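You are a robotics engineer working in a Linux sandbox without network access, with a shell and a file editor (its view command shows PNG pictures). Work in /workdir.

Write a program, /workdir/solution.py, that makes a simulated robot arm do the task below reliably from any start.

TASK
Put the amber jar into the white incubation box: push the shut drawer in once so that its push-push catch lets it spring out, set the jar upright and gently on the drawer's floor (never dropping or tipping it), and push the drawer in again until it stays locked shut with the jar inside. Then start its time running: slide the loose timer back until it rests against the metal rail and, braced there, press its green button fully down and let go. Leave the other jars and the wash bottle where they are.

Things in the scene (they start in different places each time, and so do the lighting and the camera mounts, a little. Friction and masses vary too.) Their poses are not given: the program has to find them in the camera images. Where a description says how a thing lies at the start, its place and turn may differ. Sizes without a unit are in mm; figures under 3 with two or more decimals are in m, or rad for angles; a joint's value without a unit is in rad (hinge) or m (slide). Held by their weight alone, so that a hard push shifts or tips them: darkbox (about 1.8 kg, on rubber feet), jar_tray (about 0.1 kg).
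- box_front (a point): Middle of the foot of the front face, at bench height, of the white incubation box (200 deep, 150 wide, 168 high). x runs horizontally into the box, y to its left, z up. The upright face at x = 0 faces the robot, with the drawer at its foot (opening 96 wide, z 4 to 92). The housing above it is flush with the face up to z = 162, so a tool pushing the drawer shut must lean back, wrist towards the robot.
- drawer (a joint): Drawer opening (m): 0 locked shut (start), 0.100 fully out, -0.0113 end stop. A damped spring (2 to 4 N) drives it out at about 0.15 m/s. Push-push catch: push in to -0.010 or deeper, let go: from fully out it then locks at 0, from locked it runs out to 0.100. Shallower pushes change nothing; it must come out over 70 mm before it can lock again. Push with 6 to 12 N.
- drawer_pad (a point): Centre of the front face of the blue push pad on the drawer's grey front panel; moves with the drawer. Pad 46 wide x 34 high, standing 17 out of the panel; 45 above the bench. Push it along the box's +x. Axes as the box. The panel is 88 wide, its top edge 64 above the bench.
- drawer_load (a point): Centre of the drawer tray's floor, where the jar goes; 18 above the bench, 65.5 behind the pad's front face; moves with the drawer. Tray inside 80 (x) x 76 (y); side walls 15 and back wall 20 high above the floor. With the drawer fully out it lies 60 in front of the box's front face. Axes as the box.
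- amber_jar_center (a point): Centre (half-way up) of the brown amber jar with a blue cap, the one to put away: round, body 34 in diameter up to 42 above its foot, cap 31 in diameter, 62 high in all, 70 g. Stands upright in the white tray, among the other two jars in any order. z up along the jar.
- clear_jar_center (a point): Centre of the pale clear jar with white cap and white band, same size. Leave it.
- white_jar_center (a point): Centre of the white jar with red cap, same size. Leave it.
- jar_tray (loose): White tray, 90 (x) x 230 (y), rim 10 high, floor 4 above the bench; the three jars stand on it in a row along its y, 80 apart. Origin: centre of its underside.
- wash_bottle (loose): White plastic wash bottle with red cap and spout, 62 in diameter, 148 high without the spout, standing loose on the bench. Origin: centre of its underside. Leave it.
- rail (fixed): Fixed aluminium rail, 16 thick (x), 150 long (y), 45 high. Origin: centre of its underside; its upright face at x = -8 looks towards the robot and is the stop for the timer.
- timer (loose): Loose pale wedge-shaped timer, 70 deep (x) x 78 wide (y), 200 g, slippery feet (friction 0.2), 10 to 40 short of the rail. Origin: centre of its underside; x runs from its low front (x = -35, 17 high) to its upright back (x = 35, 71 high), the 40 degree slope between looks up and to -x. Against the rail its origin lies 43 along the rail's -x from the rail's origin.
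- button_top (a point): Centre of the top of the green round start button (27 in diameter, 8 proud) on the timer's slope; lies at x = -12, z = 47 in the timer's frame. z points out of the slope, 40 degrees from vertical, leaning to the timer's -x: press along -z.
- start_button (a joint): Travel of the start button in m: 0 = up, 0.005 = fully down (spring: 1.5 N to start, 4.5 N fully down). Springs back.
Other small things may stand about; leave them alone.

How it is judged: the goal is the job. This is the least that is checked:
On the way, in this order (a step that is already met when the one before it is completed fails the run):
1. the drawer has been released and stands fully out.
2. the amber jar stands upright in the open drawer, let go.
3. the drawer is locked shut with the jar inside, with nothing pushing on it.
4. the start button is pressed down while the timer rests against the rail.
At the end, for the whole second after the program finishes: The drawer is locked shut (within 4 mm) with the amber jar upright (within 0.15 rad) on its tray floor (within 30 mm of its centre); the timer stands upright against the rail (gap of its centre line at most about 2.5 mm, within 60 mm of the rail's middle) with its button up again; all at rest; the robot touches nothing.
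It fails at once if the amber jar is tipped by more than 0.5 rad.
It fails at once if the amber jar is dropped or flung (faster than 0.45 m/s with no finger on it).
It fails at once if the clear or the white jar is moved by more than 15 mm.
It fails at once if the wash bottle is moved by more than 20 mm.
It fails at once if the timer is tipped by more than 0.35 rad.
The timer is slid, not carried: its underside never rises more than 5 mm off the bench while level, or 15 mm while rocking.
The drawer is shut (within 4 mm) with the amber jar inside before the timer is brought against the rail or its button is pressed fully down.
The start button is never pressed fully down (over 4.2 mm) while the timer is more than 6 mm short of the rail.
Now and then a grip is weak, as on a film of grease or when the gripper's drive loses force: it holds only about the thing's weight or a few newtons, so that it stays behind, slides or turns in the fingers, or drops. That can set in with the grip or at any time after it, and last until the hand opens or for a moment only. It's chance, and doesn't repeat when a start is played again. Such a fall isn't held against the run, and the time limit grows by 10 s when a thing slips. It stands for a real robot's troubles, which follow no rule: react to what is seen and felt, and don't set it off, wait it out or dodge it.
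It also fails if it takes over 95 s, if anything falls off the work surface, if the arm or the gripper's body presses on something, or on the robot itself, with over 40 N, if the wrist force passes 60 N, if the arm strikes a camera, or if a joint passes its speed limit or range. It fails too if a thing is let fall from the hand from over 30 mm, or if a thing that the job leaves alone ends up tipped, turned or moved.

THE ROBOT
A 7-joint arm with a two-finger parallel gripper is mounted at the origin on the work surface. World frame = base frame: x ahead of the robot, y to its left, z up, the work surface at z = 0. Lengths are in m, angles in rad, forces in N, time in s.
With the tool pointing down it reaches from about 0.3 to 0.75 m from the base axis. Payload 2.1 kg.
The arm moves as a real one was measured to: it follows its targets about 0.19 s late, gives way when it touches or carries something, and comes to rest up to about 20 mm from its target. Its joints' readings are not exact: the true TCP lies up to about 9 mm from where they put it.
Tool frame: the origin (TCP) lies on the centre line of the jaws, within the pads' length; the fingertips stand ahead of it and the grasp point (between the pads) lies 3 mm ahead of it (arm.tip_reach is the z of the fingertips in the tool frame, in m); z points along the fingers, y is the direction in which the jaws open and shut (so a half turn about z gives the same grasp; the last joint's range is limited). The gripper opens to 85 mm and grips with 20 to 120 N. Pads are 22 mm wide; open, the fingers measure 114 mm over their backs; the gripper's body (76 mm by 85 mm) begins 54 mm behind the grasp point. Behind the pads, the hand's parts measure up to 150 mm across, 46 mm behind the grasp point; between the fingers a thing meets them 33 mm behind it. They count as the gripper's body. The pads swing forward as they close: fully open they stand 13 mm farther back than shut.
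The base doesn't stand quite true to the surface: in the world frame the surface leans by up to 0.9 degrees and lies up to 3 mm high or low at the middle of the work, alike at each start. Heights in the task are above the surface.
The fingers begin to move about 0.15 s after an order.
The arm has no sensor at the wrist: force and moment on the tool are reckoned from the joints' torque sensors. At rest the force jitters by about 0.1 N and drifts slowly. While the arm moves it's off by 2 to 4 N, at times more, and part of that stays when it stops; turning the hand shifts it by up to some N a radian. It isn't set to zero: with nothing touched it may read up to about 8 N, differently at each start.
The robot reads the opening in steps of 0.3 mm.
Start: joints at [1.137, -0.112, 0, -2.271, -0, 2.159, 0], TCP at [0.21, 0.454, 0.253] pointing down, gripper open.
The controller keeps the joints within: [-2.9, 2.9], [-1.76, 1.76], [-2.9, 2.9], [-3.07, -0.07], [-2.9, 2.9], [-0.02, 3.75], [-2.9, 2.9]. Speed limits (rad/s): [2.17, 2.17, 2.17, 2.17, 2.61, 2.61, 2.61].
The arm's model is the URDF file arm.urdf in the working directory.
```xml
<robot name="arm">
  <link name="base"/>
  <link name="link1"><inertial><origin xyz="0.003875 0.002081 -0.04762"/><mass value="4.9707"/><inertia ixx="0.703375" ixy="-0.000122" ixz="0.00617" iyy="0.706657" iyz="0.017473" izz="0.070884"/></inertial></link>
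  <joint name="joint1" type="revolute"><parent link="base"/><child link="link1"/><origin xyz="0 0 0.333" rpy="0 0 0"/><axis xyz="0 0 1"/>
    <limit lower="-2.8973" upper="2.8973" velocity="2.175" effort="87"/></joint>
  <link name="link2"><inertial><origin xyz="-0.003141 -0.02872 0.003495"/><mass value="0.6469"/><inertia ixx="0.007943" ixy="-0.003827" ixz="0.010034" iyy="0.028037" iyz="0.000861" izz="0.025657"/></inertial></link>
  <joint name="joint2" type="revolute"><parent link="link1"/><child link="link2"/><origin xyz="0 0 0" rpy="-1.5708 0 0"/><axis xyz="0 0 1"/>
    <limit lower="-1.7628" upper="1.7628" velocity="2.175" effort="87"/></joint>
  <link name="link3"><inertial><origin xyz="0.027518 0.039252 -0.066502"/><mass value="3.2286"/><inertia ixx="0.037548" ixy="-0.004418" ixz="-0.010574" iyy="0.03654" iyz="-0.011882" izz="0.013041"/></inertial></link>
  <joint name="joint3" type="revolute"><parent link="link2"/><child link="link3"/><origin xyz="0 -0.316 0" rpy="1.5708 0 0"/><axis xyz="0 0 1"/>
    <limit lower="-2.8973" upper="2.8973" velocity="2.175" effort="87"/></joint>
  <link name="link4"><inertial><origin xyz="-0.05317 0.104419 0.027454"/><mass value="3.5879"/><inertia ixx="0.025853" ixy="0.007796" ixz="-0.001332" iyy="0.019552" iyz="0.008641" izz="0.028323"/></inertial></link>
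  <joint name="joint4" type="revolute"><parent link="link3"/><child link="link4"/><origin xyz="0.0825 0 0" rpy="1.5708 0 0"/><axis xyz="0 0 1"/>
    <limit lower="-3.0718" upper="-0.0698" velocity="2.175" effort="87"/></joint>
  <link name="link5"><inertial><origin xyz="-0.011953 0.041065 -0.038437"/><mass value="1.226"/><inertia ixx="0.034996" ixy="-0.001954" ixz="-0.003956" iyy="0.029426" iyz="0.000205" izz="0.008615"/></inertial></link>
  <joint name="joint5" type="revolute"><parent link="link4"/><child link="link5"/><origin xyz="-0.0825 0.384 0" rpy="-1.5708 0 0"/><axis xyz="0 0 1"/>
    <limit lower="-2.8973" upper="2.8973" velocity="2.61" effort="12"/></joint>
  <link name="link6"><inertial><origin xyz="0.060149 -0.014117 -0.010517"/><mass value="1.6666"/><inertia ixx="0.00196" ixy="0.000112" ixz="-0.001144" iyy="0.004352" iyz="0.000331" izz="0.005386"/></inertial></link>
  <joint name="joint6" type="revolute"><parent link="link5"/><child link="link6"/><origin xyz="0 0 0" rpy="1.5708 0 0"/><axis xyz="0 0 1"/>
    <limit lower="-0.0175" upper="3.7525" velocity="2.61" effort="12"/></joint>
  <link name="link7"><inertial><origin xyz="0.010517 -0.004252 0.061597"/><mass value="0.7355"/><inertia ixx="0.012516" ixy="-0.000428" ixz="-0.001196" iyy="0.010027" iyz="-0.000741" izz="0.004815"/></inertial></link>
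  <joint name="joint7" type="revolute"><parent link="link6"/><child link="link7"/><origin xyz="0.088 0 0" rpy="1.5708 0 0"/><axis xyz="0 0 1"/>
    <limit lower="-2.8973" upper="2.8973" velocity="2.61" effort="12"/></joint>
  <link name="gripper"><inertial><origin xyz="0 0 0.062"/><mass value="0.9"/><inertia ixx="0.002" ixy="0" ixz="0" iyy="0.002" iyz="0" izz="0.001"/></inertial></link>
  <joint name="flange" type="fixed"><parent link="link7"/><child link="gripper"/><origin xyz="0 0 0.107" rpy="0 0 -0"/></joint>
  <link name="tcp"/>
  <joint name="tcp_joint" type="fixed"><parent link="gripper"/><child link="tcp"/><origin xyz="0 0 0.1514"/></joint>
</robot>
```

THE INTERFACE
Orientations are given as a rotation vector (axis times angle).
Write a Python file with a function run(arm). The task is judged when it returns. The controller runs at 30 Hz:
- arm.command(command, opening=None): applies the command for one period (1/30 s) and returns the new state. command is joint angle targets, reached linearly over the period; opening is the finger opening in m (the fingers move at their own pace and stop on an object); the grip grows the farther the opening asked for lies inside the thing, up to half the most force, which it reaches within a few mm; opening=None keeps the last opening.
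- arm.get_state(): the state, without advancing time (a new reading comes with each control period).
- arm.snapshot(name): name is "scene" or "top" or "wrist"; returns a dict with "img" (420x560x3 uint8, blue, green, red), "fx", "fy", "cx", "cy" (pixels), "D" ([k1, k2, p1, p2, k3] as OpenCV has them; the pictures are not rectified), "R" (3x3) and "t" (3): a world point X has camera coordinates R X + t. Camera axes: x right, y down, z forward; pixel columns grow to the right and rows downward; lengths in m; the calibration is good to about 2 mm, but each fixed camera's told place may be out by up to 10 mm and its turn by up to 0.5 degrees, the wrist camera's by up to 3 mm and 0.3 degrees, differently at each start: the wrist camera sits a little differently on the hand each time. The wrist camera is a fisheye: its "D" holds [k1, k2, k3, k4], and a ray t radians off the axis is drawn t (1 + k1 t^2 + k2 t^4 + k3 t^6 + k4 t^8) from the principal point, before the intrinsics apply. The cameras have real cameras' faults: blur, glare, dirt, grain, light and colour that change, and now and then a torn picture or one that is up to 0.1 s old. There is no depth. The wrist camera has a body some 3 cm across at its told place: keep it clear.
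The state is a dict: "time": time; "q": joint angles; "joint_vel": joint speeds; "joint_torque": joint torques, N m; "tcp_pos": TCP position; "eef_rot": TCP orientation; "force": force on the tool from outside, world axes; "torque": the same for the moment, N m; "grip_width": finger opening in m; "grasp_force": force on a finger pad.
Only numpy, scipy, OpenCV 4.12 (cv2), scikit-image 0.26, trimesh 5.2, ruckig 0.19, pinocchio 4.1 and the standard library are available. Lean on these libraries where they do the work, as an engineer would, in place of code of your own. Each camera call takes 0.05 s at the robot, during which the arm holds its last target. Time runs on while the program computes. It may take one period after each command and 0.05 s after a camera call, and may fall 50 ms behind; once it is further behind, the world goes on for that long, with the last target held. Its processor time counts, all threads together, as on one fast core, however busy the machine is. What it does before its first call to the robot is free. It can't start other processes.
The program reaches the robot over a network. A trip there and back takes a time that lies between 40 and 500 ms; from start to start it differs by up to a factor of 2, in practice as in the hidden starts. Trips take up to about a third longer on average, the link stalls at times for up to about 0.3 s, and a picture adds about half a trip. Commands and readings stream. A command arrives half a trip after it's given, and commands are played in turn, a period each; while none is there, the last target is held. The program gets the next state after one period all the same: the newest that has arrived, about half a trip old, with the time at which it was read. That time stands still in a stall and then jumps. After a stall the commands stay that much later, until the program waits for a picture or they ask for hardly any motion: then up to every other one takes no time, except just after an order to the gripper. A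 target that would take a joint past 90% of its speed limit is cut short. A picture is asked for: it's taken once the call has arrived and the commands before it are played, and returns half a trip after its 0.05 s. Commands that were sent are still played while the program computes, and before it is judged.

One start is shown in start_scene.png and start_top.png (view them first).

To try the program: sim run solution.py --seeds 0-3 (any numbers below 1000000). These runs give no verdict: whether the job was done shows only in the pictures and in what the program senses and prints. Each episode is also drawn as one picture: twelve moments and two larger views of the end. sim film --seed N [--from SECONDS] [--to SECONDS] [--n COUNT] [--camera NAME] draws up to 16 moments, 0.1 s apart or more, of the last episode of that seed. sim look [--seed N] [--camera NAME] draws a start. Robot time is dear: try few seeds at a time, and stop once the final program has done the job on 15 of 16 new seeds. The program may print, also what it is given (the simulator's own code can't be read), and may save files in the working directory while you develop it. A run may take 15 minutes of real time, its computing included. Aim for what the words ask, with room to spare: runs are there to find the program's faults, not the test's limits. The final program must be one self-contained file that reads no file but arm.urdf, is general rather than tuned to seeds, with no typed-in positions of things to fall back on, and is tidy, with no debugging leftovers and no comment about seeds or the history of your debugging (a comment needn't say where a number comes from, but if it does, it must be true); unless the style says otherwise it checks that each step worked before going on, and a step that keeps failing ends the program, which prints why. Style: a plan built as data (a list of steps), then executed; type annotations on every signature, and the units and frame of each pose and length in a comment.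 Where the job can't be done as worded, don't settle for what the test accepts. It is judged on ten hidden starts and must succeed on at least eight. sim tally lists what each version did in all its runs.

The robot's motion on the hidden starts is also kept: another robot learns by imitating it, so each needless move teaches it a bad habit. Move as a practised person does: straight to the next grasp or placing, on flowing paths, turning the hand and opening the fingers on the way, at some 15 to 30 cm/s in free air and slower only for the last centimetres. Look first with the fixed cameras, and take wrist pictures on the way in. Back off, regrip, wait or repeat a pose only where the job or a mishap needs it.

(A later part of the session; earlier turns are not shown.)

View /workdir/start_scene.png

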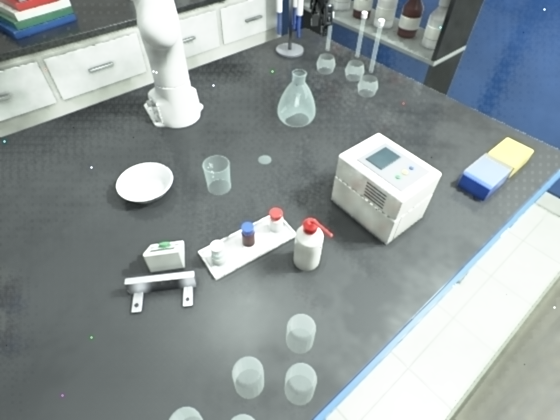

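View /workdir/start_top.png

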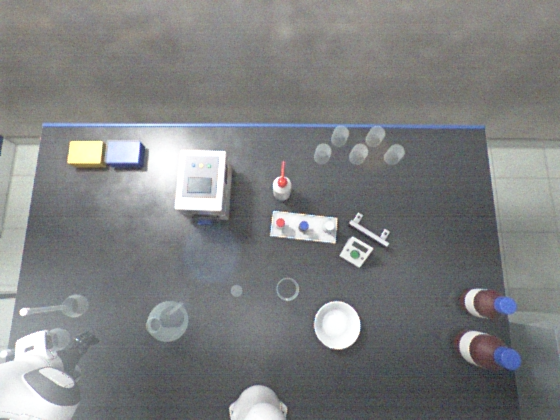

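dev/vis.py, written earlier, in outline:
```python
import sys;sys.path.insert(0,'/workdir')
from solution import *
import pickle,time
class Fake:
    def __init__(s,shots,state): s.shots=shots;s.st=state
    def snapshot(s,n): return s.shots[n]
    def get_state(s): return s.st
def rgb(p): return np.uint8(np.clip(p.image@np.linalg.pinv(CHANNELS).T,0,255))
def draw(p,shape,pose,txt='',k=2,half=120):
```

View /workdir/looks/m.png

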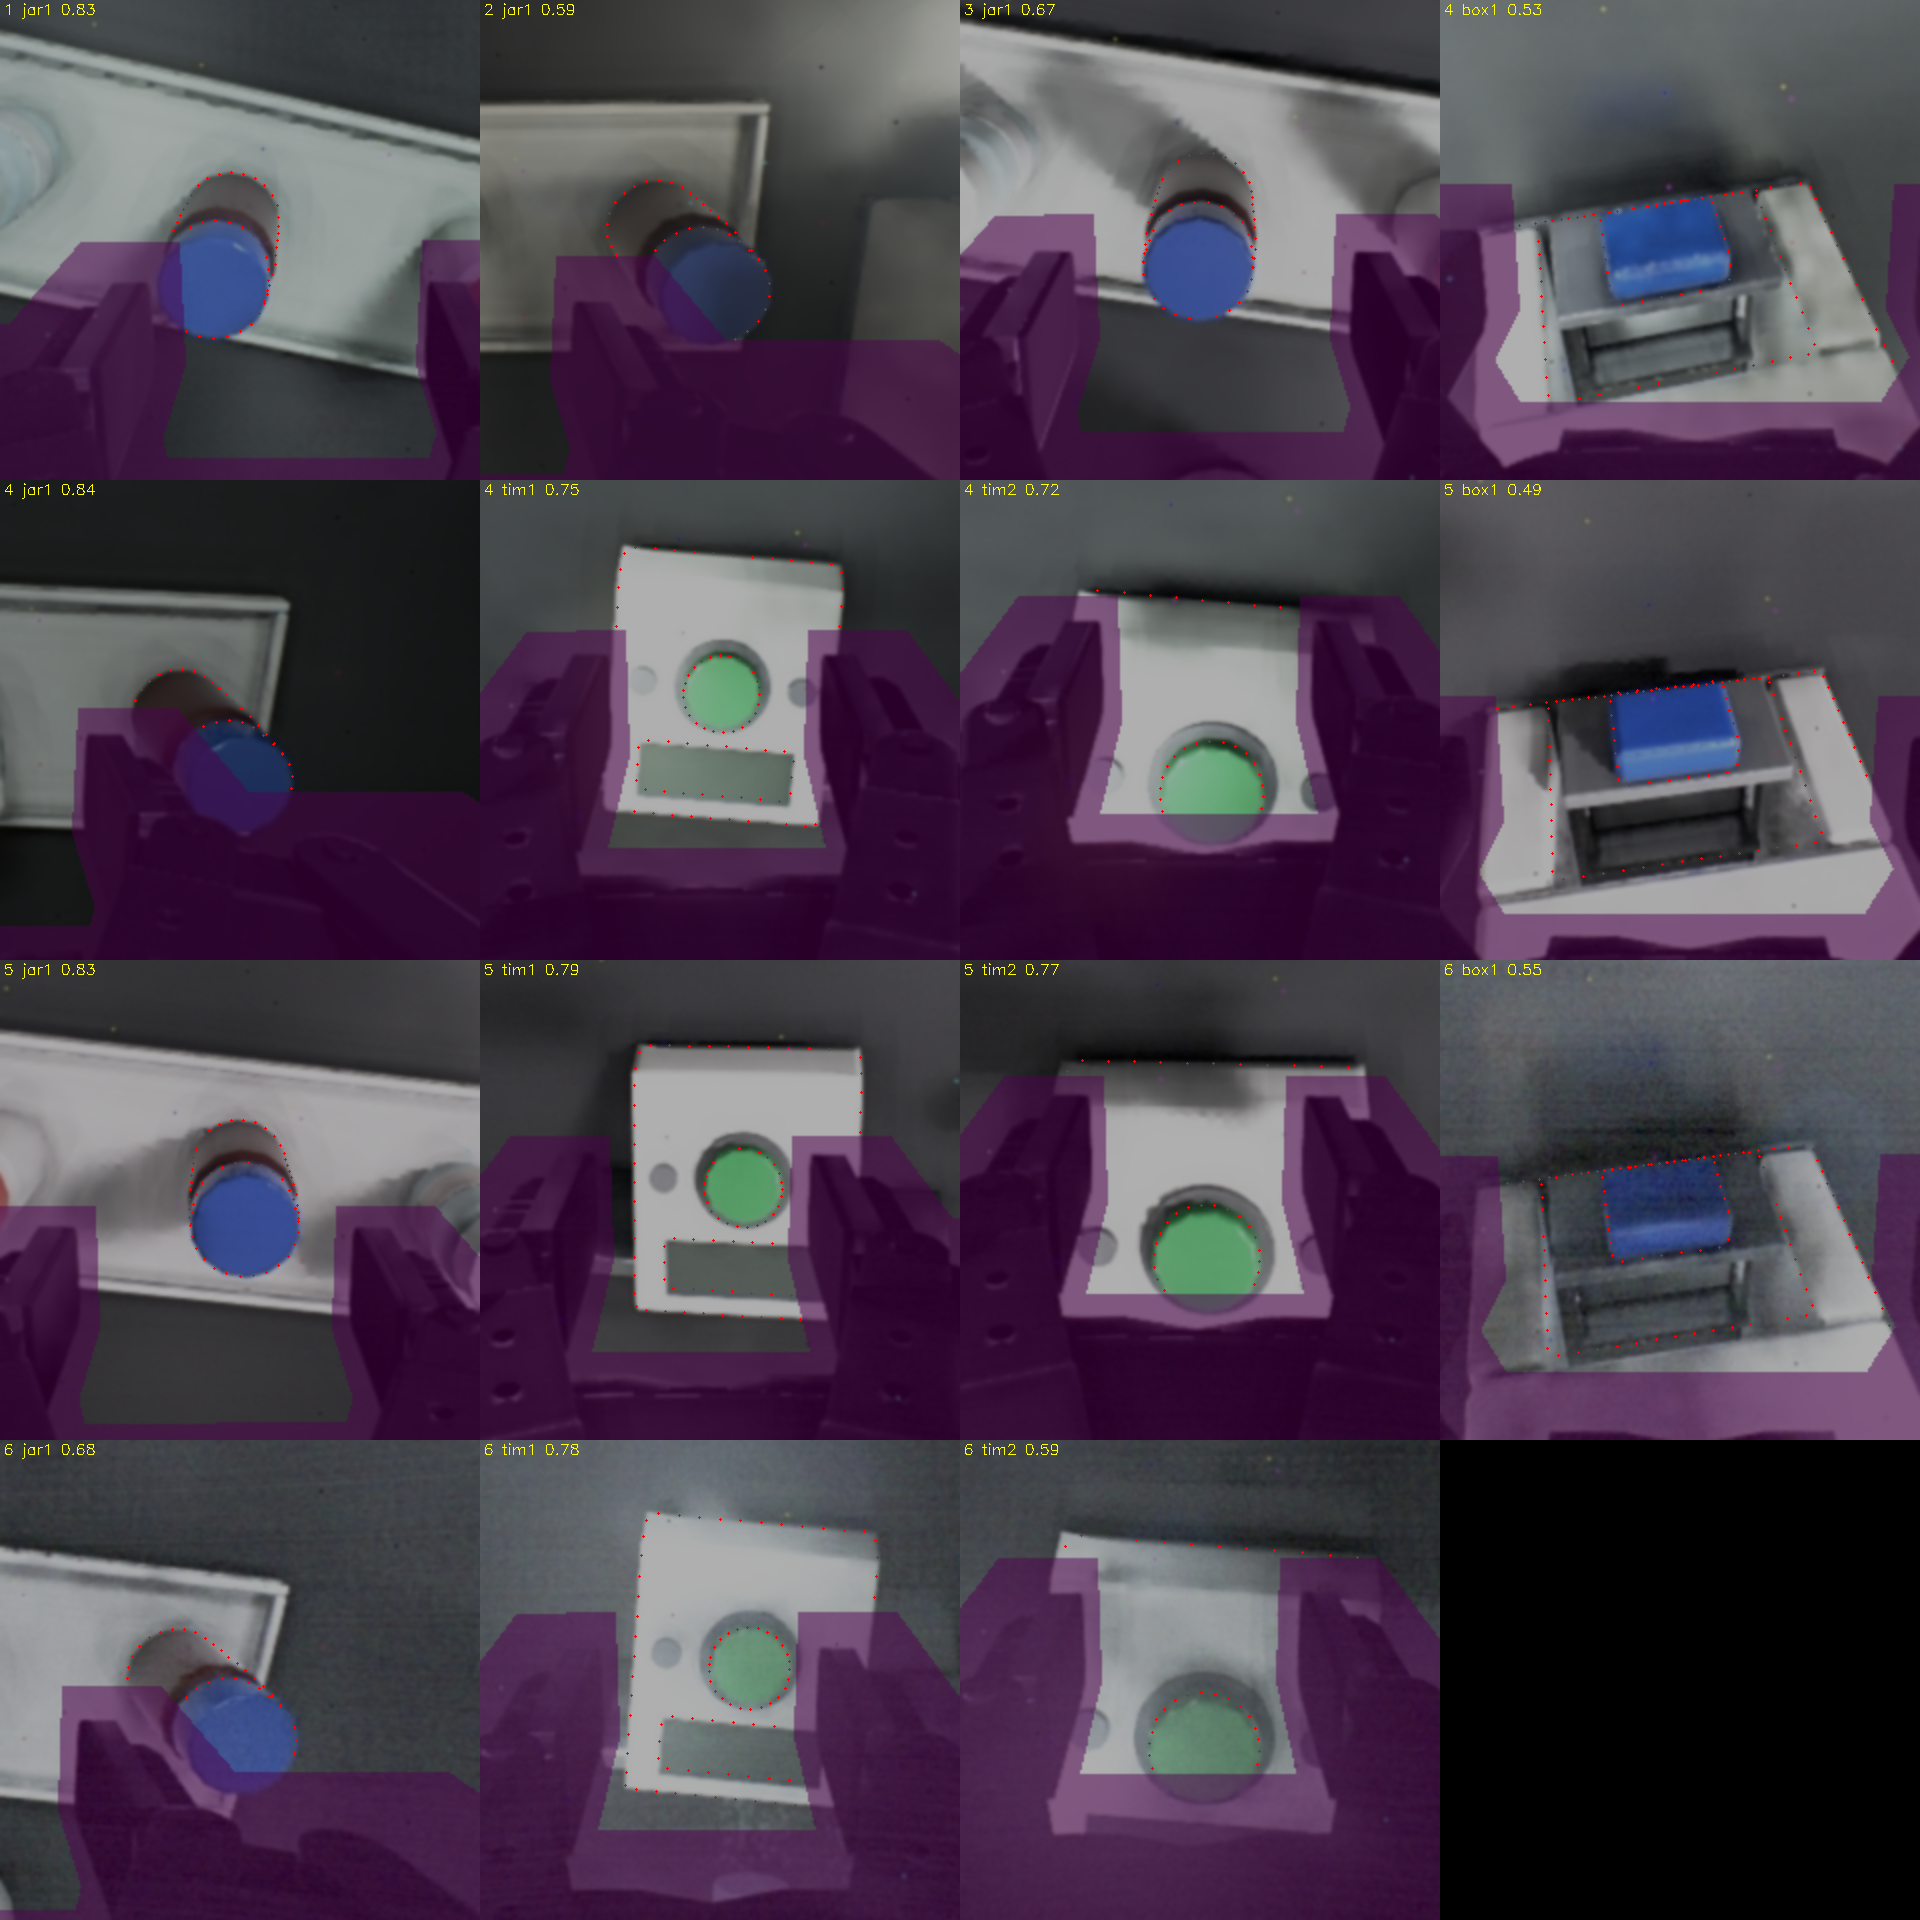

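```bash
cd /workdir; cat > dev/meas.py <<'E'
from vis import *
st=pickle.load(open('data/move_4.pkl','rb'))['log'][0][1];ims=[]
for want in('box1','tim1'):
  for sd in (4,5,6):
    d=pickle.load(open(f'data/move_{sd}.pkl','rb'));j=Job(Hand(Fake(d,st)));survey(j)
    for tag,_,s,state in d['pics']:
        if tag!=want: continue
        p=Hand(Fake({'wrist':s},state)).look('wrist');pad=Patch(PAD,BLUE)
        sh,g={'box':((BOX_FRONT[0],pad,pad),j.box),'tim':((TIMER[0],TIMER[2]),j.timer)}[tag[:3]]
        pose,m=p.fit(sh,g,WRIST_REACH);print(pose,m)
        k=4 if tag=='box1' else 6.4;a,b=np.meshgrid((np.arange(640)-320)/k/1000,(np.arange(640)-320)/k/1000)
        P=np.stack([a*0,a,b+.05],-1) if tag=='box1' else on_slope(np.stack([b,a,a*0],-1))
        im=cv2.remap(rgb(p),np.float32(p.pixels(to_world(pose,P))),None,cv2.INTER_CUBIC)
        for u in range(-80,81,10):
            for v in range(-80,81,10): cv2.circle(im,(int(320+u*k),int(320+v*k)),2 if u%50 or v%50 else 4,(0,0,255),-1)
        ims.append(im)
sheet(ims,3,'looks/m.png')
E
python3 dev/meas.py
```

View /workdir/looks/m.png

```text
[ 0.6904  0.1995 -0.0016 -0.1039] 0.7441860465116279
[ 0.6599  0.1602  0.0008 -0.0467] 0.7317073170731707
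[ 0.6547  0.2125  0.0027 -0.0036] 0.7441860465116279
[ 0.5437 -0.377   0.0018 -0.5825] 0.8275862068965517
[ 0.4771 -0.2961  0.0013 -0.3994] 0.8636363636363636
[ 0.5464 -0.3414  0.0059 -0.4988] 0.8307692307692308
```

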